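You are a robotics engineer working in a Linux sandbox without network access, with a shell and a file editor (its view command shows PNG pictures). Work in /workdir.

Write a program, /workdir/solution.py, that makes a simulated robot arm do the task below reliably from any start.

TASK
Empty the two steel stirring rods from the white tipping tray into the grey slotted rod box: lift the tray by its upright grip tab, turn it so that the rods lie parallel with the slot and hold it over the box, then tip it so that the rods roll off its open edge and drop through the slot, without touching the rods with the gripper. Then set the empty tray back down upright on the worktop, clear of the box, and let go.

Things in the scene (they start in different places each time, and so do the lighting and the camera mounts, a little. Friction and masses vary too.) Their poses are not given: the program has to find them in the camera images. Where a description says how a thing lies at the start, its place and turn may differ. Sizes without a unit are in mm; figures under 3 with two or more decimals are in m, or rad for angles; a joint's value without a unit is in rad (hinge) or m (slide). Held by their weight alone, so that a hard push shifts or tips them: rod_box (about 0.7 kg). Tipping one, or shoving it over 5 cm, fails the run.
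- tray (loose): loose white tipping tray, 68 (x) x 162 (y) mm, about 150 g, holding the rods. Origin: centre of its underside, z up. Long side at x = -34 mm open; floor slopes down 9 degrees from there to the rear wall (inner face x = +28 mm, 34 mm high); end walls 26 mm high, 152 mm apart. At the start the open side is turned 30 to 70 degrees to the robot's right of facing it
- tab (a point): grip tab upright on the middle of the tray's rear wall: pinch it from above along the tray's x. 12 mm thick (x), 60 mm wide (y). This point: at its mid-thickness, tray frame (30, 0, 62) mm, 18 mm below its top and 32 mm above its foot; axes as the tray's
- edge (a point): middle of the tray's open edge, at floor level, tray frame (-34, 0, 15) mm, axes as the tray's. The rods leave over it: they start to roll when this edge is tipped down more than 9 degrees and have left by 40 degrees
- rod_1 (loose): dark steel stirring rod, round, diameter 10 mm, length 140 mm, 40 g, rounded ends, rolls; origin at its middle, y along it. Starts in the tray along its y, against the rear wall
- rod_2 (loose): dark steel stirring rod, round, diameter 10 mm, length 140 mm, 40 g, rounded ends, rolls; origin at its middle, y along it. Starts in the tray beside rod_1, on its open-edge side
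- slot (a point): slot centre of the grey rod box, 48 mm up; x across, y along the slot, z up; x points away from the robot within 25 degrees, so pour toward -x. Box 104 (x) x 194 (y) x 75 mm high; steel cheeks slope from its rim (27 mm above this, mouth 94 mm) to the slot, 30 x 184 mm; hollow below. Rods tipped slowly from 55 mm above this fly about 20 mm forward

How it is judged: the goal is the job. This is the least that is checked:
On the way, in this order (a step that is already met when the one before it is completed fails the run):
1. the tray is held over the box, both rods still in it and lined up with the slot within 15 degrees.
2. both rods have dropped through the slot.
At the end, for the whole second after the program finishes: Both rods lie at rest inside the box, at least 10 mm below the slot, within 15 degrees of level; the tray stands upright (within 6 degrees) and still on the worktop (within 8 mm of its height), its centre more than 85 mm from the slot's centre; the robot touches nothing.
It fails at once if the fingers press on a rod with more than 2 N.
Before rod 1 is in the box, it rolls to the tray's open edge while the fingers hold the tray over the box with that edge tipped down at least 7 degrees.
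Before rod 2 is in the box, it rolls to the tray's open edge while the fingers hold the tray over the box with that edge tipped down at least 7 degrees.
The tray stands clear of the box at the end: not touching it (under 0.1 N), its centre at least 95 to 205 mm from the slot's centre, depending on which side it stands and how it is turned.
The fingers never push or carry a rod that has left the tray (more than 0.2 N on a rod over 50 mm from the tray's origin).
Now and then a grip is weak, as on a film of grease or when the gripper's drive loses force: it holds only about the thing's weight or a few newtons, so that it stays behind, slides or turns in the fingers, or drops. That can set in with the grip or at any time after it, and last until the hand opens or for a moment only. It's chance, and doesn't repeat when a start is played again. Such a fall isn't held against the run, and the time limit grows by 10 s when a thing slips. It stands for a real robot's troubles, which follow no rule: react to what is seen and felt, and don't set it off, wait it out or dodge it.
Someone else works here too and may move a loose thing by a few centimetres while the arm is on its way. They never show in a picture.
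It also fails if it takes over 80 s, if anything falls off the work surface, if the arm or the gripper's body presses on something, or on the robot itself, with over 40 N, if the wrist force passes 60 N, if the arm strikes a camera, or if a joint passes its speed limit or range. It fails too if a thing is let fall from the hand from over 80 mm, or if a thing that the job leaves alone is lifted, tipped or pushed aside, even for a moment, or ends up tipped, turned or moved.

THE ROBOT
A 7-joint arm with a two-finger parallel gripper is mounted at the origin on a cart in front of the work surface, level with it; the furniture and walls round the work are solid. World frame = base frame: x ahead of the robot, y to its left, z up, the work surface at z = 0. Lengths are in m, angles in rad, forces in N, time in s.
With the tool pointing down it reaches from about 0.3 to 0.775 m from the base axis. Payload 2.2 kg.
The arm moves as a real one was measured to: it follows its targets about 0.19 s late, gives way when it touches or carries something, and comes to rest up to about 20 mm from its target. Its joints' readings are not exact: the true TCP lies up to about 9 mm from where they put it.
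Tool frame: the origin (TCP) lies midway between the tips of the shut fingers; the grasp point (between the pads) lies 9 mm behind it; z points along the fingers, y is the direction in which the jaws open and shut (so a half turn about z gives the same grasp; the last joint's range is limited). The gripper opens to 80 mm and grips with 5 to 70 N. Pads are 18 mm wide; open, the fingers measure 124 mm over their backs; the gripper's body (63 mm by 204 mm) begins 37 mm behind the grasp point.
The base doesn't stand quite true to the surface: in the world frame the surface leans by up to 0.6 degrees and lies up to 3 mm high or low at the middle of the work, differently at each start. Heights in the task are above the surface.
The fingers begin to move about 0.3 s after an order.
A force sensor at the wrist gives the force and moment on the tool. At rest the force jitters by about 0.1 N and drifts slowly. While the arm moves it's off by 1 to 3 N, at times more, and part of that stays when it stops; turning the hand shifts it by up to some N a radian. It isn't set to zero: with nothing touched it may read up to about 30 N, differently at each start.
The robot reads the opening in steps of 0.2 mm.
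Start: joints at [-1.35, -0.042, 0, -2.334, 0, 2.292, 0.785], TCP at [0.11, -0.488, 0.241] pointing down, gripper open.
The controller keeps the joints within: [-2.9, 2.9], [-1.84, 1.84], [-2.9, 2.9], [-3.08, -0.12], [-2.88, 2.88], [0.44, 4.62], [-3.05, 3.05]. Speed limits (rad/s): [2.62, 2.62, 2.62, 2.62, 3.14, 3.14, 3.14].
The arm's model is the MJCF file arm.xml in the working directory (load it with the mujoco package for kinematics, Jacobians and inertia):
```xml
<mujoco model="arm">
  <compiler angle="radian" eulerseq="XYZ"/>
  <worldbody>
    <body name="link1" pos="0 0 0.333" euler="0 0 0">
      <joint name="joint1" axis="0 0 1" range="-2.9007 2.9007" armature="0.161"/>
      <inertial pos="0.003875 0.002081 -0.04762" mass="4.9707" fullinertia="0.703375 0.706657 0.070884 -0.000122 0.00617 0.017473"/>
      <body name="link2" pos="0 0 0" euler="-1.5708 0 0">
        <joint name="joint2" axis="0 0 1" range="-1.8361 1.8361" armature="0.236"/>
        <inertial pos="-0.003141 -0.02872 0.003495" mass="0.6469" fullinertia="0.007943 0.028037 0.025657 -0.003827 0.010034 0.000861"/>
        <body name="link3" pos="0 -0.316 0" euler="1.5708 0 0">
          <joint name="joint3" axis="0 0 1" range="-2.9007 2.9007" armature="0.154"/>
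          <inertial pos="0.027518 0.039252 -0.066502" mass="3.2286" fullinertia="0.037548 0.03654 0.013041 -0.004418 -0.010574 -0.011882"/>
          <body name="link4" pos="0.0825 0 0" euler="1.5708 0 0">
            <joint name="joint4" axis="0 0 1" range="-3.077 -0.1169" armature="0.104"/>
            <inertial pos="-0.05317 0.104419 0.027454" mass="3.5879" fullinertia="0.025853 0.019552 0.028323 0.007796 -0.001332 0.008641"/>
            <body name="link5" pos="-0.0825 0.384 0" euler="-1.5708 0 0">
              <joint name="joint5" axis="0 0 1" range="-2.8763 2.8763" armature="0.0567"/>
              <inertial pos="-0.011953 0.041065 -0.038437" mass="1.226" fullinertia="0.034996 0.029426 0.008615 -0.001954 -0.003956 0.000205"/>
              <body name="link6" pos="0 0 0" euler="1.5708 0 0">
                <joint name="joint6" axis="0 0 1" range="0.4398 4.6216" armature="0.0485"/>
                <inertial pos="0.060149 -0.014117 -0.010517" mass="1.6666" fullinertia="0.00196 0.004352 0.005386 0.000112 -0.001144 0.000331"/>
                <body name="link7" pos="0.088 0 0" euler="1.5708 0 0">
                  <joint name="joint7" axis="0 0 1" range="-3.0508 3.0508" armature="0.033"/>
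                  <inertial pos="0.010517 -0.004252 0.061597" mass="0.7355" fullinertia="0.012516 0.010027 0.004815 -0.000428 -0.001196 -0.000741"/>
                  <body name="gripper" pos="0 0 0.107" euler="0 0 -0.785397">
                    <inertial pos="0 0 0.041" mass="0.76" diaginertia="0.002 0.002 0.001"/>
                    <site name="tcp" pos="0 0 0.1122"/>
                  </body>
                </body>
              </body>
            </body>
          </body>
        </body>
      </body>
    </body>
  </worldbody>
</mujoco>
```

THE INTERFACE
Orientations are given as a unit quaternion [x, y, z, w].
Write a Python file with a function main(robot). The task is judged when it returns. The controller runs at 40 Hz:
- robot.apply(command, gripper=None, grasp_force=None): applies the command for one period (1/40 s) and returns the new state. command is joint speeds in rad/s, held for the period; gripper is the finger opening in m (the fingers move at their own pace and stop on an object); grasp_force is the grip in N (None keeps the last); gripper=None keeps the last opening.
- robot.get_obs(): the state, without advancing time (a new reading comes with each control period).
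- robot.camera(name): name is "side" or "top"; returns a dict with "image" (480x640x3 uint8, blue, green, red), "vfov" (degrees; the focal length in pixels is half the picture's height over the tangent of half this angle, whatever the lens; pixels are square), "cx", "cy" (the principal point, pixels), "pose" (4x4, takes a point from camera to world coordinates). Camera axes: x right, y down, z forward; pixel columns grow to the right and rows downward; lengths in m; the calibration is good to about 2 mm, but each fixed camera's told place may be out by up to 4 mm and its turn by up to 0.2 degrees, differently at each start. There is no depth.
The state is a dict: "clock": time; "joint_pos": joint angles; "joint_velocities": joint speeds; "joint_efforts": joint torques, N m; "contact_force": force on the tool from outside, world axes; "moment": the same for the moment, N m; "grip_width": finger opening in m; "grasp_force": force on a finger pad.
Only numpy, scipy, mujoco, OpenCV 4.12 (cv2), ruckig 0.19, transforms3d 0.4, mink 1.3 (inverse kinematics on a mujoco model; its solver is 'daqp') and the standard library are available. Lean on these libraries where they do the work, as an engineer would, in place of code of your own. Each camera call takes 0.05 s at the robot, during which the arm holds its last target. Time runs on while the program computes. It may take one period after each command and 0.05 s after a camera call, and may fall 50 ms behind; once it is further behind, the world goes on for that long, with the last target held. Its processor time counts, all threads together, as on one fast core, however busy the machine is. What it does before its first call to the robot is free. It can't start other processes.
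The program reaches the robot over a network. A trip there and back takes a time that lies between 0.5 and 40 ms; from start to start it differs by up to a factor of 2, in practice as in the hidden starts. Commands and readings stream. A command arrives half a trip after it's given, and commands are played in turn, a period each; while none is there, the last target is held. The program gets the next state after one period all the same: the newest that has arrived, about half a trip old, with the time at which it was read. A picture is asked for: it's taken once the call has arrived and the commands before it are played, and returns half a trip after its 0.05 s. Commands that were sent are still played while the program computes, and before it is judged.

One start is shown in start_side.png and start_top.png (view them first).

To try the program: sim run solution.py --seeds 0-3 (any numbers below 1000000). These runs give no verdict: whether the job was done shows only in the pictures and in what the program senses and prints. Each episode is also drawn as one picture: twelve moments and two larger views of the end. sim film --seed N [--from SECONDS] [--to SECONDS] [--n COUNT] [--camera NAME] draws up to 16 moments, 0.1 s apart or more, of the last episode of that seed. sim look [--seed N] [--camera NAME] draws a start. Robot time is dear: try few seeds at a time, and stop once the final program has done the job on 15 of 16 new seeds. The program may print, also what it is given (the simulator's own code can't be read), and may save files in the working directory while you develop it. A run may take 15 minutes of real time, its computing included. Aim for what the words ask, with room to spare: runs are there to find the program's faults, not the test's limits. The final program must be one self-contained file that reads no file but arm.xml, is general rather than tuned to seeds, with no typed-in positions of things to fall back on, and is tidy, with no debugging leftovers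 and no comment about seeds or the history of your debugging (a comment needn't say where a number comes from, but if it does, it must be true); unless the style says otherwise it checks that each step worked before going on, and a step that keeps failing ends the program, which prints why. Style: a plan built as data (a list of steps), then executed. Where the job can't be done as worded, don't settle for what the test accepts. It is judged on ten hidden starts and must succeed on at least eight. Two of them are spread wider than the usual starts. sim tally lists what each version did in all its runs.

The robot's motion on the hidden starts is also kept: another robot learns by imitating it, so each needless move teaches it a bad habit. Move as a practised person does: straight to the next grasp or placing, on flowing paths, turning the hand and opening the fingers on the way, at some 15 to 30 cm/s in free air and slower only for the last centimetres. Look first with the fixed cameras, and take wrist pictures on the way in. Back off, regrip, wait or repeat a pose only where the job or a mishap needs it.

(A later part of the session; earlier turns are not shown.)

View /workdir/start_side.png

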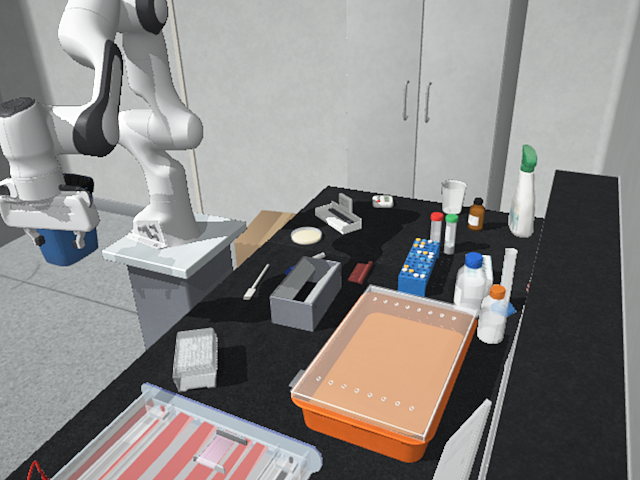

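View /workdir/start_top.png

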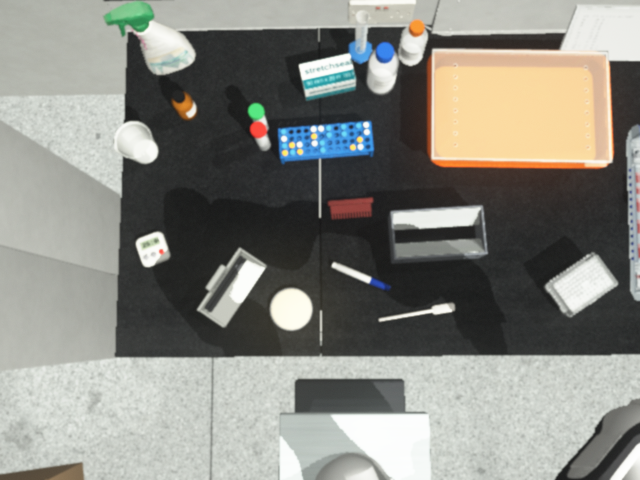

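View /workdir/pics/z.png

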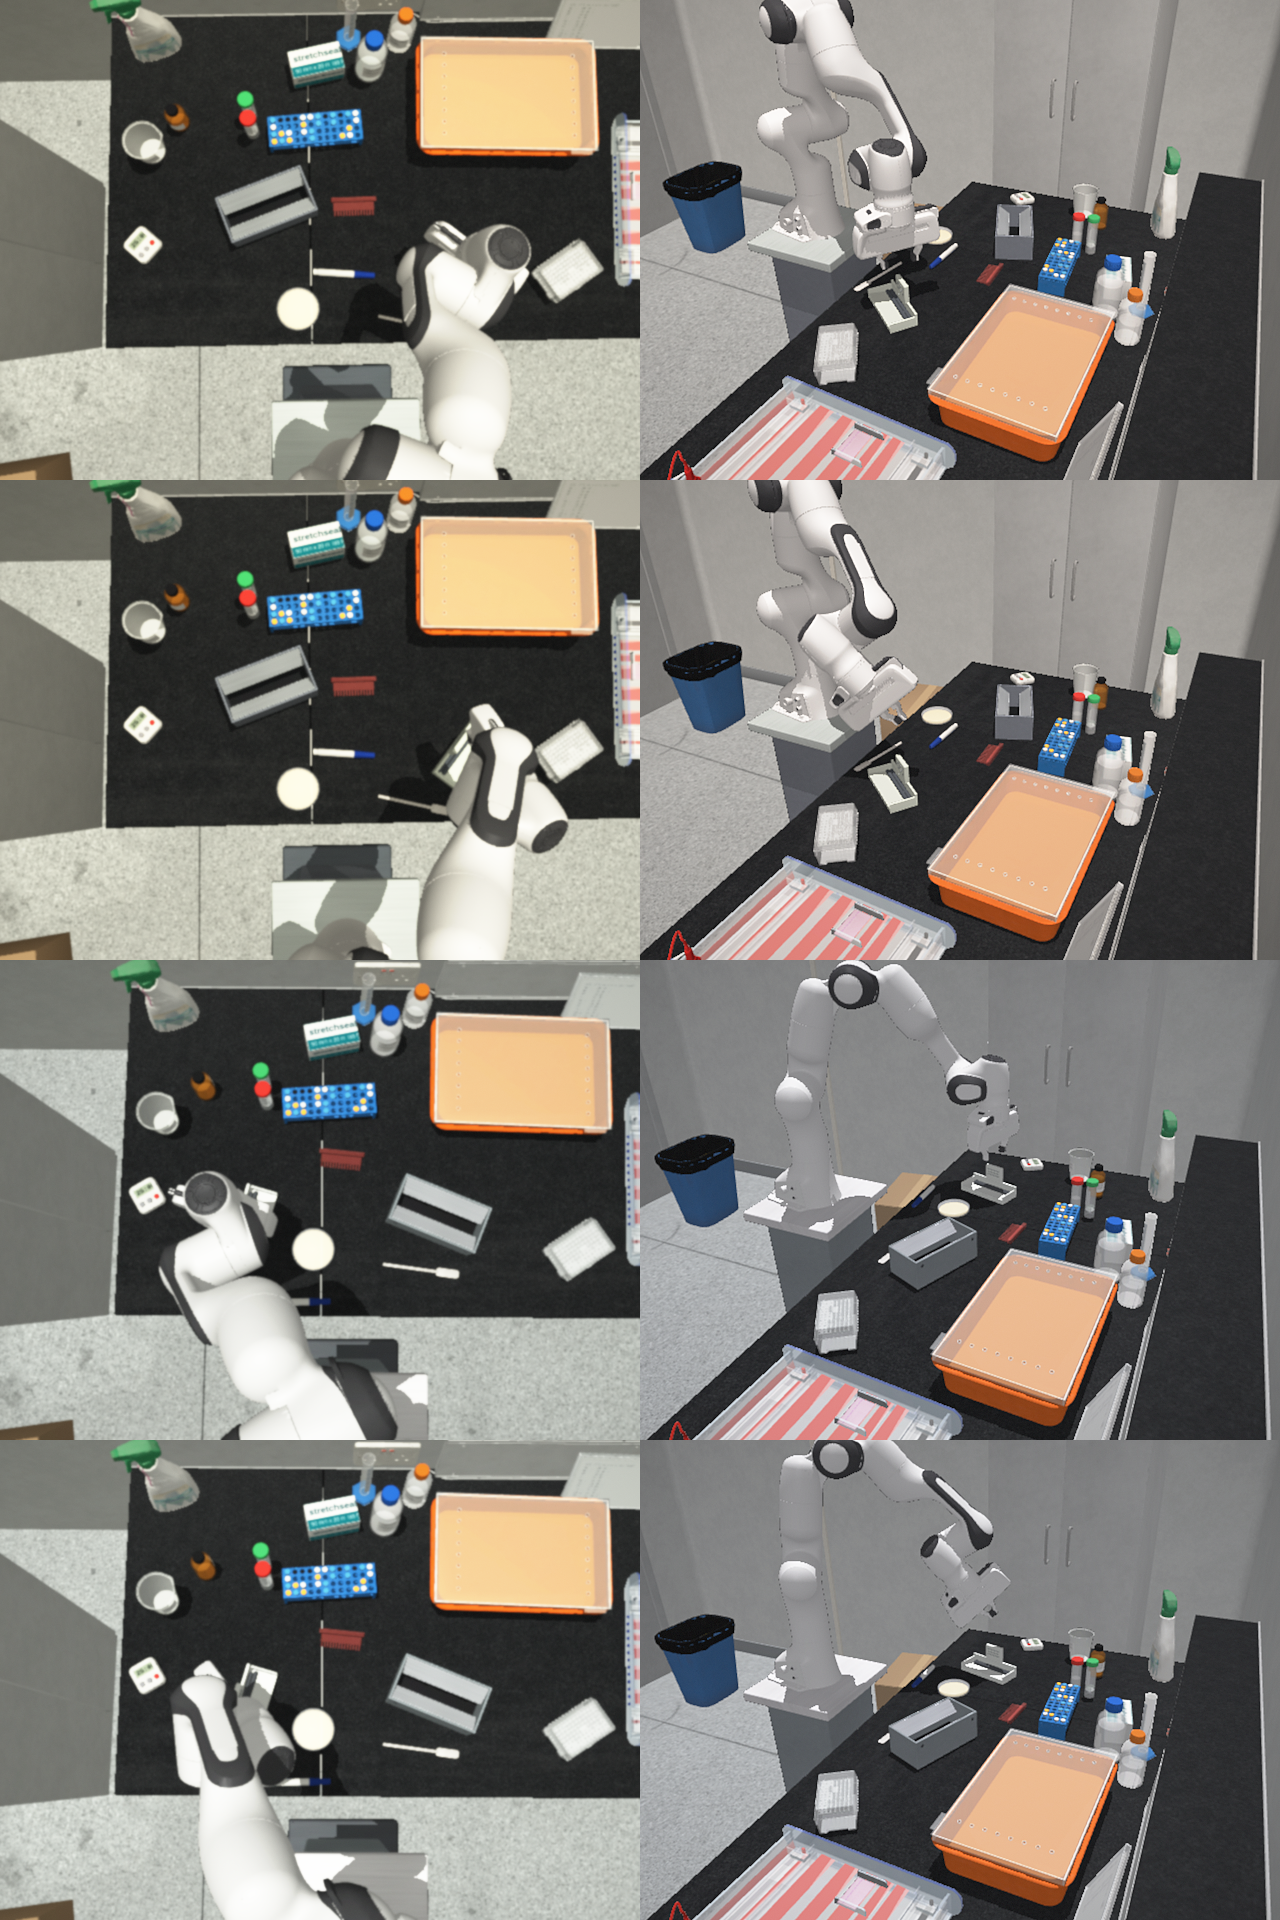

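```bash
cd /workdir; cat > solution.py <<'E'
"""Pour the two stirring rods from the tipping tray into the rod box and put the tray back.

The tray and the box are found by fitting models of them to the edges in the fixed cameras'
pictures. Motion is a sum of overlapping jerk-limited strokes, so one move flows into the next.
The job itself is the list PLAN at the end of the file.
"""
from collections import Counter, namedtuple

import cv2
import mink
import mujoco
import numpy as np
import ruckig
from scipy.spatial.transform import Rotation

MM = 1e-3
DEG = np.pi / 180
DT = 1 / 40
UP = np.array([0.0, 0.0, 1.0])


class Mishap(Exception):
    """A step did not work; resume names the step to go on from, if not the step's usual one."""

    def __init__(self, reason, resume=None):
        super().__init__(reason)
        self.resume = resume


# ---------------------------------------------------------------- poses

def pose(xyz=(0, 0, 0), yaw=0.0, tip=0.0, roll=0.0):
    """A 4x4 pose turned by yaw about z, with its -x side tipped down by tip."""
    T = np.eye(4)
    T[:3, :3] = Rotation.from_euler("ZYX", [yaw, -tip, roll]).as_matrix()
    T[:3, 3] = xyz
    return T


def coordinates(T):
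    """The inverse of pose(): x, y, z, yaw, tip, roll."""
    return np.r_[T[:3, 3], Rotation.from_matrix(T[:3, :3]).as_euler("ZYX") * (1, -1, 1)]


def transform(T, points):
    return points @ T[:3, :3].T + T[:3, 3]


def raised(T, height):
    return pose(height * UP) @ T


def difference(A, B):
    """Distance and angle between two poses."""
    turn = Rotation.from_matrix(A[:3, :3].T @ B[:3, :3]).magnitude()
    return np.linalg.norm(A[:3, 3] - B[:3, 3]), turn


inv = np.linalg.inv

TAB = pose((30 * MM, 0, 60 * MM))       # where the pads pinch, in the tray's frame
EDGE = pose((-34 * MM, 0, 15 * MM))     # the open edge, in the tray's frame
POUR_POINT = (22 * MM, 0, 103 * MM)     # where the edge is held to pour, in the box's frame
PAD_TO_TCP = 9 * MM


# ---------------------------------------------------------------- models of the things

WORKTOP_SHADE = 0.13


def rect(x0, x1, z0, z1):
    return [(x0, z0), (x1, z0), (x1, z1), (x0, z1)]


class Shape:
    """A union of convex prisms along y, each (anticlockwise x-z outline, y0, y1, brightness), in mm."""

    def __init__(self, prisms, spacing=6 * MM):
        planes, points, tangents, corners, self.parts = [], [], [], [], []
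        for outline, y0, y1, brightness in prisms:
            ends = [np.array([(x, y, z) for x, z in outline]) * MM for y in (y0, y1)]
            rims = [list(zip(end, np.roll(end, -1, 0))) for end in ends]
            first = len(planes)
            planes += [(0, -1, 0, -y0 * MM), (0, 1, 0, y1 * MM)]
            for a, b in rims[0]:
                normal = np.cross((0, 1, 0), b - a) / np.linalg.norm(b - a)
                planes.append((*normal, normal @ a))
            self.parts.append((slice(first, len(planes)), brightness))
            for a, b in [*zip(*ends), *rims[0], *rims[1]]:
                length = np.linalg.norm(b - a)
                count = int(length / spacing)
                points += [a + (k + 0.5) / count * (b - a) for k in range(count)]
                tangents += [(b - a) / length] * count
            corners += ends
        planes = np.array(planes, np.float32)
        self.normals, self.offsets = planes[:, :3], planes[:, 3]
        _, distinct = np.unique(np.round(np.array(points) / (2 * MM)), axis=0, return_index=True)
        self.points, self.tangents = np.array(points)[distinct], np.array(tangents)[distinct]
        self.corners = np.vstack(corners)

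    def cast(self, T, eye, rays):
        """Depth and expected brightness along rays from the eye, with the shape at pose T."""
        R = T[:3, :3]
        slope = self.normals @ (rays @ R).astype(np.float32).T
        slope[slope == 0] = 1e-9
        gap = self.offsets - self.normals @ (R.T @ (eye - T[:3, 3]))
        t = gap.astype(np.float32)[:, None] / slope
        enter, leave = np.where(slope < 0, t, -np.inf), np.where(slope > 0, t, np.inf)
        light = 0.5 + 0.5 * np.clip(self.normals @ R[2], 0, 1)
        depth, shade = np.full(len(rays), np.inf), np.full(len(rays), WORKTOP_SHADE)
        for faces, brightness in self.parts:
            near = enter[faces].max(0)
            hit = np.flatnonzero((near < leave[faces].min(0)) & (near < depth))
            depth[hit] = near[hit]
            shade[hit] = brightness * light[faces][enter[faces][:, hit].argmax(0)]
        return depth, shade


TRAY_PARTS = [
    ([(-34, 0), (28, 0), (28, 5.2), (-34, 15)], -76, 76, 1.0),
    (rect(28, 34, 0, 34), -81, 81, 1.0),
    (rect(-34, 28, 0, 26), -81, -76, 1.0),
    (rect(-34, 28, 0, 26), 76, 81, 1.0),
    (rect(24, 36, 30, 80), -30, 30, 1.0),
]
RODS_PART = ([(11, 7.5), (28, 5.2), (28, 13), (25, 16), (11, 17), (8, 13)], -70, 70, 0.3)
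FULL_TRAY = Shape(TRAY_PARTS + [RODS_PART])
EMPTY_TRAY = Shape(TRAY_PARTS)
BOX = Shape([
    (rect(-52, -47, 0, 75), -97, 97, 0.6),
    (rect(47, 52, 0, 75), -97, 97, 0.6),
    (rect(-47, 47, 0, 75), -97, -92, 0.6),
    (rect(-47, 47, 0, 75), 92, 97, 0.6),
    ([(15, 46), (47, 73), (47, 75), (15, 48)], -92, 92, 0.75),
    ([(-15, 46), (-15, 48), (-47, 75), (-47, 73)], -92, 92, 0.75),
    (rect(-47, 47, 0, 4), -92, 92, 0.15),
], spacing=8 * MM)
# What the hand may hide, about the grasp point, with z up and x the way the jaws open.
HAND = Shape([
    (rect(-106, 106, 33, 110), -35, 35, 1.0),
    (rect(-55, 55, 110, 300), -55, 55, 1.0),
    ([(-32, -12), (32, -12), (48, 33), (-48, 33)], -14, 14, 1.0),
])


# ---------------------------------------------------------------- vision

Fit = namedtuple("Fit", "pose score")
GOOD_FIT = 0.6      # share of a model's edge points that must be found in the picture
# How far a pose may be from its guess, along and about its own axes.
ON_WORKTOP = (0.05, 0.05, 1e-5, 1e-5, 1e-5, 0.5)
IN_HAND = (3 * MM, 2 * MM, 10 * MM, 0.2, 0.01, 0.01)


class View:
    """One picture with its calibration, and the (shape, pose) pairs known to block the view."""

    def __init__(self, shot, shift=0.0, blockers=()):
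        self.image = shot["image"]
        self.grey = cv2.cvtColor(self.image, cv2.COLOR_BGR2GRAY).astype(np.float32) / 255
        self.focal = len(self.image) / 2 / np.tan(shot["vfov"] * DEG / 2)
        self.centre = np.array([shot["cx"], shot["cy"]])
        T = np.array(shot["pose"])
        self.R, self.eye = T[:3, :3], T[:3, 3] + shift
        self.blockers = blockers

    def project(self, points):
        p = (points - self.eye) @ self.R
        return self.focal * p[..., :2] / p[..., 2:] + self.centre

    def rays(self, pixels):
        return np.c_[(pixels - self.centre) / self.focal, np.ones(len(pixels))] @ self.R.T

    def at_height(self, pixel, z):
        ray = self.rays(np.array([pixel]))[0]
        return self.eye + ray * (z - self.eye[2]) / ray[2]

    def sample(self, pixels):
        return cv2.remap(self.grey, pixels.astype(np.float32), None, cv2.INTER_LINEAR,
                         borderMode=cv2.BORDER_REPLICATE)

    def sees(self, shape, T, points):
        """Which of the shape's points have a free line of sight."""
        rays = transform(T, points) - self.eye
        others = [blocker for blocker in self.blockers if blocker[0] is not shape]
        return np.all([s.cast(at, self.eye, rays)[0] > 0.998 for s, at in [(shape, T), *others]], 0)

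    def outline(self, shape, T):
        """The shape's edge points that should show, and their normals toward the brighter side."""
        seen = self.sees(shape, T, shape.points)
        points, tangents = shape.points[seen], shape.tangents[seen]
        pixels = self.project(transform(T, points))
        along = self.project(transform(T, points + MM * tangents)) - pixels
        normals = along[:, ::-1] * (1, -1) / (np.linalg.norm(along, axis=1, keepdims=True) + 1e-9)
        rays = self.rays(np.vstack([pixels + s * normals for s in (-0.1, 0.1, -1.5, 1.5)]))
        shade = shape.cast(T, self.eye, rays)[1].reshape(4, -1)
        sign = np.sign(shade[1] - shade[0])
        near, far = sign * (shade[1] - shade[0]), sign * (shade[3] - shade[2])
        keep = (np.minimum(near, far) > 0.12) & (near > 0.4 * far)
        return points[keep], (normals * sign[:, None])[keep]

    def edges_near(self, pixels, normals, reach):
        """Offset along each normal to the best dark-to-bright step, and that step's height."""
        s = np.arange(-reach - 1, reach + 1.01, 0.5)
        profile = self.sample(pixels[:, None] + s[:, None] * normals[:, None])
        rise, s = profile[:, 4:] - profile[:, :-4], s[2:-2]
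        best = np.clip((rise * (1 - 0.5 * (s / reach) ** 2)).argmax(1), 1, len(s) - 2)
        a, b, c = (rise[np.arange(len(best)), best + k] for k in (-1, 0, 1))
        vertex = np.clip((a - c) / (2 * np.minimum(a - 2 * b + c, -1e-6)), -1, 1)
        return s[best] + 0.5 * vertex, b

    def fit(self, shape, T, spread):
        """Pull the guess T onto the picture's edges by robust Gauss-Newton steps."""
        prior, moved = np.diag(1 / np.square(spread)), np.zeros(6)
        for reaches in ((5, 4, 3), (2, 2)):
            points, normals = self.outline(shape, T)
            if len(points) < 25:
                return Fit(T, 0.0)
            for reach in reaches:
                world = transform(T, points)
                pixels = self.project(world)
                offset, rise = self.edges_near(pixels, normals, reach)
                depth = (world - self.eye) @ self.R[:, 2:]
                pull = np.c_[self.focal * normals, ((self.centre - pixels) * normals).sum(1)] / depth
                pull = pull @ self.R.T @ T[:3, :3]
                J = np.c_[pull, np.cross(points, pull)]
                weight = np.clip(rise / 0.25, 0, 1) * (rise > 0.04) / (1 + (offset / (0.35 * reach)) ** 2)
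                step = np.linalg.solve(prior + J.T @ (J * weight[:, None]),
                                       J.T @ (weight * offset) - prior @ moved)
                T, moved = T @ pose(step[:3], step[5], -step[4], step[3]), moved + step
        return Fit(T, np.mean((rise > 0.05) & (np.abs(offset) < 1.3)))

    def match(self, shape, T, reach):
        """Slide a half-size rendering of the shape at T over the picture, within reach (x, y) of T.

        Returns the correlation and the pose, at the same height, where it matches best.
        """
        middle = transform(T, shape.corners.mean(0))
        anchor = self.project(middle)
        area = self.project(middle + np.array([(a, b, 0) for a in (-1, 1) for b in (-1, 1)]) * (*reach, 0))
        corners = self.project(transform(T, shape.corners))
        low, high = corners.min(0) - 5, corners.max(0) + 5
        grid = np.stack(np.meshgrid(*(np.arange(a, b, 2) for a, b in zip(low, high))), -1)
        depth, shade = (a.reshape(grid.shape[:2])
                        for a in shape.cast(T, self.eye, self.rays(grid.reshape(-1, 2))))
        used = cv2.dilate(np.isfinite(depth).astype(np.uint8), np.ones((5, 5))) > 0
        shade = cv2.GaussianBlur(shade, (0, 0), 0.7)
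        template = np.where(used, shade - shade[used].mean(), 0).astype(np.float32)
        u0, v0 = np.maximum(area.min(0) + low - anchor, 0).astype(int)
        u1, v1 = np.maximum(area.max(0) + high - anchor + 4, 0).astype(int)
        window = self.grey[v0:v1, u0:u1]
        if np.any(np.array(window.shape) < 2 * np.array(template.shape)):
            return 0.0, T
        window = cv2.resize(window, None, fx=0.5, fy=0.5, interpolation=cv2.INTER_AREA)
        _, peak, _, at = cv2.minMaxLoc(cv2.matchTemplate(window, template, cv2.TM_CCOEFF_NORMED))
        pixel = np.array([u0, v0]) + 2 * np.array(at) + 0.5 + anchor - low
        return peak, pose(self.at_height(pixel, middle[2]) - middle) @ T

    def search(self, shape, middle, reach, yaws):
        """The best fit of the shape standing on the worktop within reach (x, y) of middle."""
        matches = sorted((self.match(shape, pose(middle, yaw), reach) for yaw in yaws), key=lambda m: -m[0])
        return best_of(self.fit(shape, T, ON_WORKTOP) for _, T in matches[:4])

    def follow(self, shape, T):
        """Find again a thing that stood at T and may have been moved by a few centimetres."""
        found = self.fit(shape, T, ON_WORKTOP)
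        if found.score > 0.8:
            return found
        yaws = coordinates(T)[3] + np.arange(-30, 31, 10) * DEG
        return best_of([found, self.search(shape, T[:3, 3], (0.08, 0.08), yaws)])


def best_of(fits):
    return max(fits, key=lambda fit: fit.score)


# ---------------------------------------------------------------- motion

Pace = namedtuple("Pace", "speed acceleration turn_speed turn_acceleration")
FREE = Pace(0.30, 0.8, 1.3, 3.0)
LOADED = Pace(0.25, 0.6, 1.0, 2.0)      # well below the 1.5 m/s^2 that rolls the rods up the floor
VERTICAL = Pace(0.18, 0.8, 1.0, 3.0)
NEAR = Pace(0.10, 0.5, 0.8, 3.0)
TOUCH = Pace(0.03, 0.4, 0.5, 2.0)
TIPPING = Pace(0.05, 0.3, 0.42, 1.5)
RAMP_TIME = 0.15                        # to build up a stroke's acceleration


class Stroke:
    """A rest-to-rest change of the hand's six coordinates, bent sideways by bow at its middle."""

    def __init__(self, change, pace, start, bow):
        self.change, self.start, self.bow = change, start, np.r_[bow, 0, 0, 0]
        size = np.array([np.linalg.norm(change[:3]) + 1e-3, np.linalg.norm(change[3:]) + 1e-2])
        limits = ruckig.InputParameter(1)
        limits.target_position = [1.0]
        limits.max_velocity = [min(pace[0::2] / size)]
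        limits.max_acceleration = [min(pace[1::2] / size)]
        limits.max_jerk = [min(pace[1::2] / size) / RAMP_TIME]
        self.profile = ruckig.Trajectory(1)
        ruckig.Ruckig(1).calculate(limits, self.profile)
        self.end = start + self.profile.duration

    def remaining(self, time):
        s = self.profile.at_time(np.clip(time, self.start, self.end) - self.start)[0][0]
        return (1 - s) * self.change - 4 * s * (1 - s) * self.bow


class Kinematics:
    """Forward and inverse kinematics of the TCP."""

    def __init__(self):
        self.model = mujoco.MjModel.from_xml_path("arm.xml")
        self.state = mink.Configuration(self.model)
        self.reach = mink.FrameTask("tcp", "site", position_cost=1.0, orientation_cost=0.3)
        self.posture = mink.PostureTask(self.model, cost=[0, 0, 0.002, 0, 0.002, 0, 0])
        self.posture.set_target(np.zeros(7))
        self.limits = [mink.ConfigurationLimit(self.model, min_distance_from_limits=0.08)]

    def tcp(self, q):
        self.state.update(q)
        return self.state.get_transform_frame_to_world("tcp", "site").as_matrix()

    def joints(self, tcp, q):
        """Joint angles near q that put the TCP at the pose tcp."""
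        self.state.update(q)
        self.reach.set_target(mink.SE3.from_matrix(tcp))
        for _ in range(2):
            step = mink.solve_ik(self.state, [self.reach, self.posture], 1.0, "daqp", 2e-4, limits=self.limits)
            self.state.integrate_inplace(step, 1.0)
        return self.state.q


class Arm:
    """Plays strokes on the robot.

    The hand's pose is given as that of a tray held in the ideal grip, and strokes are straight
    lines for that tray's open edge, so that tipping pivots about the edge.
    """
    DELAY, LAG = 0.06, 0.14                 # how the arm follows its targets, s
    GAIN, INTEGRAL_GAIN = 0.7, 4.0          # feedback against the joints' friction
    MAX_TRIM = 0.07
    MAX_SPEED = 0.75 * np.array([2.62] * 4 + [3.14] * 3)

    def __init__(self, robot, kinematics):
        self.robot, self.kinematics = robot, kinematics
        self.obs = robot.get_obs()
        self.q = self.target = self.expected = np.array(self.obs["joint_pos"])
        self.history = [(self.obs["clock"], self.q)]
        self.trim = np.zeros(7)
        self.time, self.strokes = 0.0, []
        self.opening, self.grip_force = None, None
        self.use_side(1)

    def use_side(self, side):
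        """Choose between the two grips that are half a turn apart; the arm must be at rest."""
        self.side = side
        self.tool = TAB @ pose(-PAD_TO_TCP * UP, -side * np.pi / 2, 0, np.pi)
        self.goal = coordinates(self.kinematics.tcp(self.q) @ inv(self.tool) @ EDGE)
        # Count the yaw as the last joint does, so that no turn runs into its limit.
        natural = self.q[0] + self.q[2] - self.q[6] + np.pi / 4 + side * np.pi / 2
        self.goal[3] += 2 * np.pi * np.round((natural - self.goal[3]) / (2 * np.pi))

    def tcp_for(self, x):
        return pose(x[:3], *x[3:]) @ inv(EDGE) @ self.tool

    def can_follow(self, route):
        """Whether the joints can take the hand through these poses with room to their limits."""
        q, here, span = self.q, self.goal, self.kinematics.model.jnt_range
        for there in (coordinates(T @ EDGE) for T in route):
            for x in np.linspace(here, there, 9)[1:]:
                q = self.kinematics.joints(self.tcp_for(x), q)
            if np.any(q < span[:, 0] + 0.1) or not span[6, 0] + 0.25 < q[6] < span[6, 1] - 0.25:
                return False
            here = there
        return True

    @property
    def hand(self):
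        return self.kinematics.tcp(np.array(self.obs["joint_pos"])) @ inv(self.tool)

    @property
    def destination(self):
        return pose(self.goal[:3], *self.goal[3:]) @ inv(EDGE)

    @property
    def force(self):
        return np.array(self.obs["contact_force"])

    @property
    def time_left(self):
        return max([stroke.end for stroke in self.strokes], default=self.time) - self.time

    def move(self, T, pace, delay=0.0, bow=(0, 0, 0)):
        """Add a stroke, on top of those under way, so that the hand ends at T."""
        goal = coordinates(T @ EDGE)
        self.strokes.append(Stroke(goal - self.goal, pace, self.time + delay, bow))
        self.goal = goal

    def reference(self):
        return self.goal - sum(stroke.remaining(self.time) for stroke in self.strokes)

    def halt(self):
        self.goal, self.strokes = self.reference(), []

    def tick(self):
        """One control period."""
        self.time += DT
        self.strokes = [stroke for stroke in self.strokes if stroke.end > self.time]
        self.q = self.kinematics.joints(self.tcp_for(self.reference()), self.q)
        error = self.expected - self.obs["joint_pos"]
        self.trim = np.clip(self.trim + self.INTEGRAL_GAIN * DT * error, -self.MAX_TRIM, self.MAX_TRIM)
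        span = self.kinematics.model.jnt_range
        wanted = np.clip(self.q + self.trim + self.GAIN * error, span[:, 0] + 0.03, span[:, 1] - 0.03)
        speed = (wanted - self.target) / DT
        speed /= max(1.0, np.max(np.abs(speed) / self.MAX_SPEED))
        self.target = self.target + speed * DT
        before = self.obs["clock"]
        self.obs = self.robot.apply(speed, gripper=self.opening, grasp_force=self.grip_force)
        now = self.obs["clock"]
        self.history = self.history[-10:] + [(now, self.q)]
        for t in np.arange(now, before + 1e-6, -DT)[::-1]:
            sent = next((q for at, q in self.history[::-1] if at <= t - self.DELAY + DT), self.history[0][1])
            self.expected = self.expected + (sent - self.expected) * -np.expm1(-min(DT, t - before) / self.LAG)

    def run(self, until, timeout=8.0, watch=None):
        """Play until the condition holds (True) or the timeout passes (False); watch may raise."""
        for _ in range(round(timeout / DT)):
            if until():
                return True
            self.tick()
            if watch:
                watch()
        return until()

    def near_destination(self, tolerance):
        return np.linalg.norm((self.hand @ TAB - self.destination @ TAB)[:3, 3]) < tolerance

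    def finish(self, tolerance, watch=None):
        """Play the strokes out and give the arm a moment to arrive."""
        self.run(lambda: not self.strokes, watch=watch)
        self.run(lambda: self.near_destination(tolerance), 0.6, watch)


# ---------------------------------------------------------------- the job

WORK_MIDDLE, WORK_REACH = (0.52, 0.0, 0.0), (0.28, 0.5)     # the part of the worktop within reach
OPENING, GRIP_FORCE = 56 * MM, 50.0
TAB_WIDTHS = (9 * MM, 16 * MM)      # finger openings that mean the tab is held
HOVER = 55 * MM                     # above the grip: the fingertips clear the tab and the box
CARRY_HEIGHT = 100 * MM             # of the tray's underside; the box is 75 mm high
POUR_TIP = 41 * DEG
BASE_CLEARANCE = 0.40               # the hand passes no nearer the base than this
BOX_CLEARANCE = 215 * MM            # from the slot's centre to the centre of the tray set down
BUMP_FORCE, TOUCH_FORCE = 10.0, 3.0


class Job:
    """What is known of the scene, and the steps that act on it."""

    def __init__(self, robot, kinematics):
        self.robot, self.arm = robot, Arm(robot, kinematics)
        self.side_shift = np.zeros(3)   # brings the side camera into agreement with the top one
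        self.tray = self.box = self.home = None
        self.grip = np.eye(4)           # the tray's pose relative to the ideal grip
        self.tray_shape = FULL_TRAY

    def look(self):
        shot = self.robot.camera("side")
        self.arm.obs = self.robot.get_obs()
        return View(shot, self.side_shift, [(HAND, self.arm.hand @ TAB), (BOX, self.box)])

    def hand_for(self, tray):
        return tray @ inv(self.grip)

    def pour_pose(self, tip, lift=0.0):
        return self.box @ pose(POUR_POINT + lift * UP, tip=tip) @ inv(EDGE)

    def watch(self, holding):
        """A check for every control period: no bump from now on, and the tab still in the fingers."""
        calm = self.arm.force

        def check():
            nonlocal calm
            calm = calm + 0.02 * (self.arm.force - calm)
            if holding and self.arm.obs["grip_width"] < TAB_WIDTHS[0]:
                raise Mishap("the tray slipped out of the fingers", "find again")
            if np.linalg.norm(self.arm.force - calm) > BUMP_FORCE:
                raise Mishap("the hand bumped into something")
        return check

    def see_held_tray(self):
        view = self.look()
        hand = self.arm.hand
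        held = hand @ self.grip @ TAB
        guesses = [held] + [held @ pose(-slid * MM * UP, roll=turn * DEG) for slid, turn in ((14, 0), (6, -15), (6, 15))]
        found = view.fit(self.tray_shape, held @ inv(TAB), IN_HAND)
        if found.score < 0.75:
            found = best_of([found] + [view.fit(self.tray_shape, g @ inv(TAB), IN_HAND) for g in guesses[1:]])
        print("  held %.2f" % found.score, np.round(coordinates(inv(hand) @ found.pose) * ([1e3] * 3 + [57.3] * 3), 1), "t=%.2f" % self.arm.obs["clock"])
        if found.score > GOOD_FIT:
            self.grip = inv(hand) @ found.pose
        return view

    def survey(self):
        top, side = View(self.robot.camera("top")), View(self.robot.camera("side"))
        tray = top.search(FULL_TRAY, WORK_MIDDLE, WORK_REACH, np.arange(0, 101, 8) * DEG)
        box = top.search(BOX, WORK_MIDDLE, WORK_REACH, np.arange(-48, 49, 8) * DEG)
        if min(tray.score, box.score) < GOOD_FIT:
            raise Mishap("the top camera does not show both the tray and the box")
        self.tray, self.box = tray.pose, box.pose
        again = side.follow(FULL_TRAY, self.tray)
        self.side_shift = (self.tray - again.pose)[:3, 3]
        print("  tray", np.round(coordinates(self.tray), 3), "box", np.round(coordinates(self.box), 3), tray.score, box.score, again.score, self.side_shift)

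    def reach(self):
        arm = self.arm
        above = raised(self.tray, HOVER)
        for side in (arm.side, -arm.side):
            arm.use_side(side)
            if arm.can_follow([above, self.pour_pose(0), self.pour_pose(POUR_TIP)]):
                break
        middle = (arm.destination @ TAB + above @ TAB)[:3, 3] / 2 * (1, 1, 0)
        bow = middle * max(0.0, BASE_CLEARANCE / np.linalg.norm(middle) - 1)
        arm.opening = OPENING
        arm.move(above, FREE, bow=bow)
        arm.run(lambda: arm.time_left < 0.2, watch=self.watch(False))

    def see_standing_tray(self):
        found = self.look().follow(self.tray_shape, self.tray)
        print("  stands %.2f" % found.score, np.round(coordinates(inv(self.tray) @ found.pose) * ([1e3] * 3 + [57.3] * 3), 1), "t=%.2f" % self.arm.obs["clock"])
        if found.score < GOOD_FIT:
            raise Mishap("the tray is not where it was", "find again")
        moved = difference(self.tray @ TAB, found.pose @ TAB)
        self.tray = found.pose
        return moved

    def descend(self):
        arm = self.arm
        distance, turn = self.see_standing_tray()
        if distance > 8 * MM or turn > 8 * DEG:
            arm.move(raised(self.tray, HOVER), FREE)
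            arm.run(lambda: arm.time_left < 0.2)
        arm.move(self.tray, NEAR)
        arm.finish(4 * MM, self.watch(False))
        distance, turn = self.see_standing_tray()
        if distance > 6 * MM or turn > 6 * DEG:
            raise Mishap("the tray was moved")

    def pinch(self):
        arm = self.arm
        arm.opening, arm.grip_force = 0.0, GRIP_FORCE
        arm.run(lambda: arm.obs["grip_width"] < TAB_WIDTHS[1] and arm.obs["grasp_force"] > 0.6 * GRIP_FORCE, 1.5)
        if not TAB_WIDTHS[0] < arm.obs["grip_width"] < TAB_WIDTHS[1]:
            raise Mishap("the fingers did not close on the tab")
        self.home = self.tray
        self.see_standing_tray()
        self.grip = inv(arm.hand) @ self.tray

    def lift(self):
        arm = self.arm
        start = arm.hand[2, 3]
        arm.move(raised(arm.destination, CARRY_HEIGHT), VERTICAL)
        arm.run(lambda: arm.hand[2, 3] > start + 20 * MM, watch=self.watch(True))
        self.see_held_tray()

    def carry(self):
        arm = self.arm
        arm.move(self.hand_for(self.pour_pose(0, 12 * MM)), LOADED)
        arm.run(lambda: arm.time_left <= 0, watch=self.watch(True))
        self.see_held_tray()

    def pour(self):
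        arm = self.arm
        arm.move(self.hand_for(self.pour_pose(0)), NEAR)
        arm.move(self.hand_for(self.pour_pose(POUR_TIP)), TIPPING)
        arm.finish(3 * MM, self.watch(True))
        self.tray_shape = EMPTY_TRAY

    def carry_back(self):
        arm = self.arm
        arm.move(self.hand_for(self.pour_pose(0, 12 * MM)), FREE)
        arm.move(self.hand_for(raised(self.home, CARRY_HEIGHT)), FREE, delay=0.3)
        arm.run(lambda: arm.time_left < 0.35, watch=self.watch(True))
        arm.move(self.hand_for(raised(self.home, 25 * MM)), VERTICAL)
        arm.run(lambda: arm.time_left < 0.1, watch=self.watch(True))
        self.see_held_tray()

    def set_down(self):
        arm = self.arm
        arm.move(self.hand_for(raised(self.home, 6 * MM)), NEAR)
        arm.move(self.hand_for(raised(self.home, -15 * MM)), TOUCH, delay=max(arm.time_left - 0.2, 0))
        free = arm.force[2]
        touched = arm.run(lambda: arm.force[2] > free + TOUCH_FORCE or not arm.strokes)
        arm.halt()
        arm.move(arm.hand, NEAR)
        self.tray = self.home

    def let_go(self):
        arm = self.arm
        arm.opening = OPENING
        arm.run(lambda: arm.obs["grip_width"] > 30 * MM, 2.0)
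        arm.move(raised(arm.destination, 70 * MM), VERTICAL)
        arm.finish(5 * MM)
        self.see_standing_tray()


Step = namedtuple("Step", "name action retry")
PLAN = [
    Step("survey", Job.survey, "survey"),
    Step("reach", Job.reach, None),
    Step("descend", Job.descend, None),
    Step("pinch", Job.pinch, None),
    Step("lift", Job.lift, None),
    Step("carry", Job.carry, None),
    Step("pour", Job.pour, None),
    Step("carry back", Job.carry_back, None),
    Step("set down", Job.set_down, None),
    Step("let go", Job.let_go, None),
]


def main(robot):
    cv2.setNumThreads(1)
    job = Job(robot, Kinematics())
    for step in PLAN:
        try:
            print(step.name, "%.2f" % job.arm.obs["clock"])
            step.action(job)
        except Mishap as mishap:
            print("MISHAP", mishap)
            job.arm.halt()
            job.arm.run(lambda: False, 1.5)
            job.look(); robot.camera("top")
            return
E
cat > kin.py <<'E'
from solution import *
import itertools
K=Kinematics()
class R:
    def __init__(s): s.q=np.array([-1.35,-.042,0,-2.334,0,2.292,.785]); s.t=0;s.h=[s.q.copy()]*3;s.qt=s.q.copy()
    def get_obs(s): return dict(clock=s.t,joint_pos=s.q.copy(),contact_force=np.zeros(3),grip_width=.012,grasp_force=50)
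    def apply(s,v,gripper=None,grasp_force=None):
        s.qt=s.qt+v*DT;s.h.append(s.qt);s.q=s.q+(s.h[-3]-s.q)*(1-np.exp(-DT/.14));s.t+=DT;return s.get_obs()
np.set_printoptions(precision=2,suppress=True,linewidth=200)
rng=np.random.default_rng(0)
for bx,by,yaw in itertools.product((.37,.45,.63),(-.34,-.1,.1,.34),(-30,30)):
    r=R();j=Job(r,K);j.box=pose((bx,by,0),yaw*DEG);j.tray=j.home=pose((rng.uniform(.38,.62),-np.sign(by)*rng.uniform(.15,.34),0),rng.uniform(20,80)*DEG)
    j.see_standing_tray=lambda:(0,0);j.see_held_tray=lambda:None
    Q=[];E=[];tk=j.arm.tick
    def tick(): tk();Q.append(j.arm.q);E.append(difference(K.tcp(j.arm.q),j.arm.tcp_for(j.arm.reference())))
    j.arm.tick=tick
    for s in(j.reach,j.descend,j.lift,j.carry,j.pour,j.carry_back,j.set_down): s()
    Q=np.array(Q);sp=K.model.jnt_range
    print(bx,by,yaw,j.tray[:2,3],'side',j.arm.side,'T %.1f'%r.t,'v',np.abs(np.diff(Q,axis=0)).max(0)*40,'marg',np.minimum(Q-sp[:,0],sp[:,1]-Q).min(0)[[1,3,4,5,6]],'err',np.max(E,0)*(1e3,57))
E
python kin.py
```

```text
0.37 -0.34 -30 [0.53 0.2 ] side 1 T 13.9 v [2.23 0.52 2.32 0.71 1.11 1.85 1.09] marg [1.23 0.35 2.22 1.09 0.62] err [0.07 0.03]
0.37 -0.34 30 [0.38 0.3 ] side 1 T 14.3 v [0.75 0.45 0.3  0.48 2.17 0.62 2.18] marg [1.39 0.38 1.79 1.85 1.18] err [0.01 0.  ]
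0.37 -0.1 -30 [0.53 0.29] side -1 T 13.4 v [2.24 0.51 0.68 1.04 8.73 1.58 8.08] marg [1.17 0.31 0.46 1.49 1.31] err [0.26 0.06]
0.37 -0.1 30 [0.6  0.31] side 1 T 13.4 v [0.65 0.66 0.76 1.03 3.91 0.97 4.04] marg [0.97 0.3  1.29 1.76 0.52] err [0.04 0.01]
0.37 0.1 -30 [ 0.59 -0.16] side -1 T 13.3 v [0.7  0.68 0.75 1.06 4.22 1.08 4.69] marg [1.2  0.3  1.28 1.75 0.94] err [0.04 0.01]
0.37 0.1 30 [ 0.42 -0.31] side 1 T 12.1 v [1.75 0.44 0.49 1.02 8.01 1.51 7.29] marg [1.37 0.31 0.46 1.49 0.89] err [0.21 0.06]
0.37 0.34 -30 [ 0.45 -0.23] side -1 T 13.9 v [0.79 0.43 0.24 0.32 2.3  0.72 2.91] marg [1.37 0.58 1.79 1.85 1.4 ] err [0.01 0.  ]
0.37 0.34 30 [ 0.41 -0.28] side -1 T 15.0 v [2.41 0.47 2.35 0.63 1.09 1.81 1.42] marg [1.43 0.45 2.24 1.09 0.62] err [0.07 0.03]
0.45 -0.34 -30 [0.53 0.22] side 1 T 13.9 v [0.78 0.48 0.78 0.78 0.47 1.91 0.45] marg [1.25 0.36 2.65 1.16 0.85] err [0.01 0.01]
0.45 -0.34 30 [0.62 0.28] side 1 T 14.6 v [1.09 0.65 0.52 1.01 2.08 0.39 2.16] marg [0.99 0.31 1.84 1.79 1.17] err [0.01 0.  ]
0.45 -0.1 -30 [0.55 0.22] side -1 T 12.3 v [0.84 0.5  1.85 0.88 6.89 1.6  6.45] marg [1.19 0.51 0.68 1.49 1.48] err [0.15 0.05]
0.45 -0.1 30 [0.55 0.25] side 1 T 12.4 v [0.69 0.55 0.38 0.78 3.84 1.01 3.76] marg [1.15 0.34 1.29 1.79 0.84] err [0.03 0.01]
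0.45 0.1 -30 [ 0.5  -0.32] side -1 T 13.9 v [0.73 0.4  0.58 0.75 4.14 1.1  4.58] marg [1.27 0.53 1.29 1.77 0.42] err [0.03 0.01]
0.45 0.1 30 [ 0.47 -0.26] side 1 T 11.6 v [0.69 0.47 1.54 0.71 6.58 1.54 6.08] marg [1.34 0.53 0.68 1.49 0.92] err [0.15 0.05]
0.45 0.34 -30 [ 0.52 -0.21] side -1 T 14.1 v [1.19 0.39 0.67 0.25 2.11 0.49 2.75] marg [1.27 0.74 1.85 1.85 1.15] err [0.01 0.  ]
0.45 0.34 30 [ 0.59 -0.19] side -1 T 14.4 v [0.97 0.35 0.88 0.82 0.42 1.9  0.99] marg [1.16 0.65 2.68 1.16 0.96] err [0.01 0.  ]
0.63 -0.34 -30 [0.4  0.31] side -1 T 15.3 v [0.66 0.82 0.29 1.48 0.17 1.93 0.75] marg [0.69 0.57 2.68 1.39 1.8 ] err [0.02 0.  ]
0.63 -0.34 30 [0.44 0.32] side -1 T 14.8 v [1.07 0.55 0.89 0.96 1.12 0.64 1.38] marg [0.95 0.5  2.29 1.6  0.67] err [0.01 0.  ]
0.63 -0.1 -30 [0.46 0.18] side -1 T 12.6 v [1.32 0.47 1.42 0.79 0.62 1.67 1.18] marg [1.13 0.59 2.59 1.36 1.86] err [0.01 0.  ]
0.63 -0.1 30 [0.57 0.19] side 1 T 12.0 v [1.6  0.57 1.6  0.8  1.38 1.28 1.81] marg [1.16 0.34 2.2  1.61 0.68] err [0.02 0.01]
0.63 0.1 -30 [ 0.48 -0.19] side -1 T 12.3 v [1.65 0.43 1.65 0.63 1.35 1.21 2.03] marg [1.17 0.74 2.22 1.6  1.48] err [0.02 0.01]
0.63 0.1 30 [ 0.52 -0.21] side 1 T 11.7 v [1.22 0.49 1.3  0.81 0.61 1.79 0.95] marg [1.13 0.56 2.55 1.36 1.01] err [0.01 0.  ]
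0.63 0.34 -30 [ 0.43 -0.33] side -1 T 15.3 v [1.13 0.49 0.95 0.86 1.11 0.64 1.6 ] marg [0.95 0.74 2.29 1.6  0.91] err [0.01 0.  ]
0.63 0.34 30 [ 0.41 -0.27] side 1 T 13.6 v [0.47 0.82 0.23 1.47 0.2  1.94 0.98] marg [0.7  0.51 2.79 1.39 0.72] err [0.02 0.  ]
```

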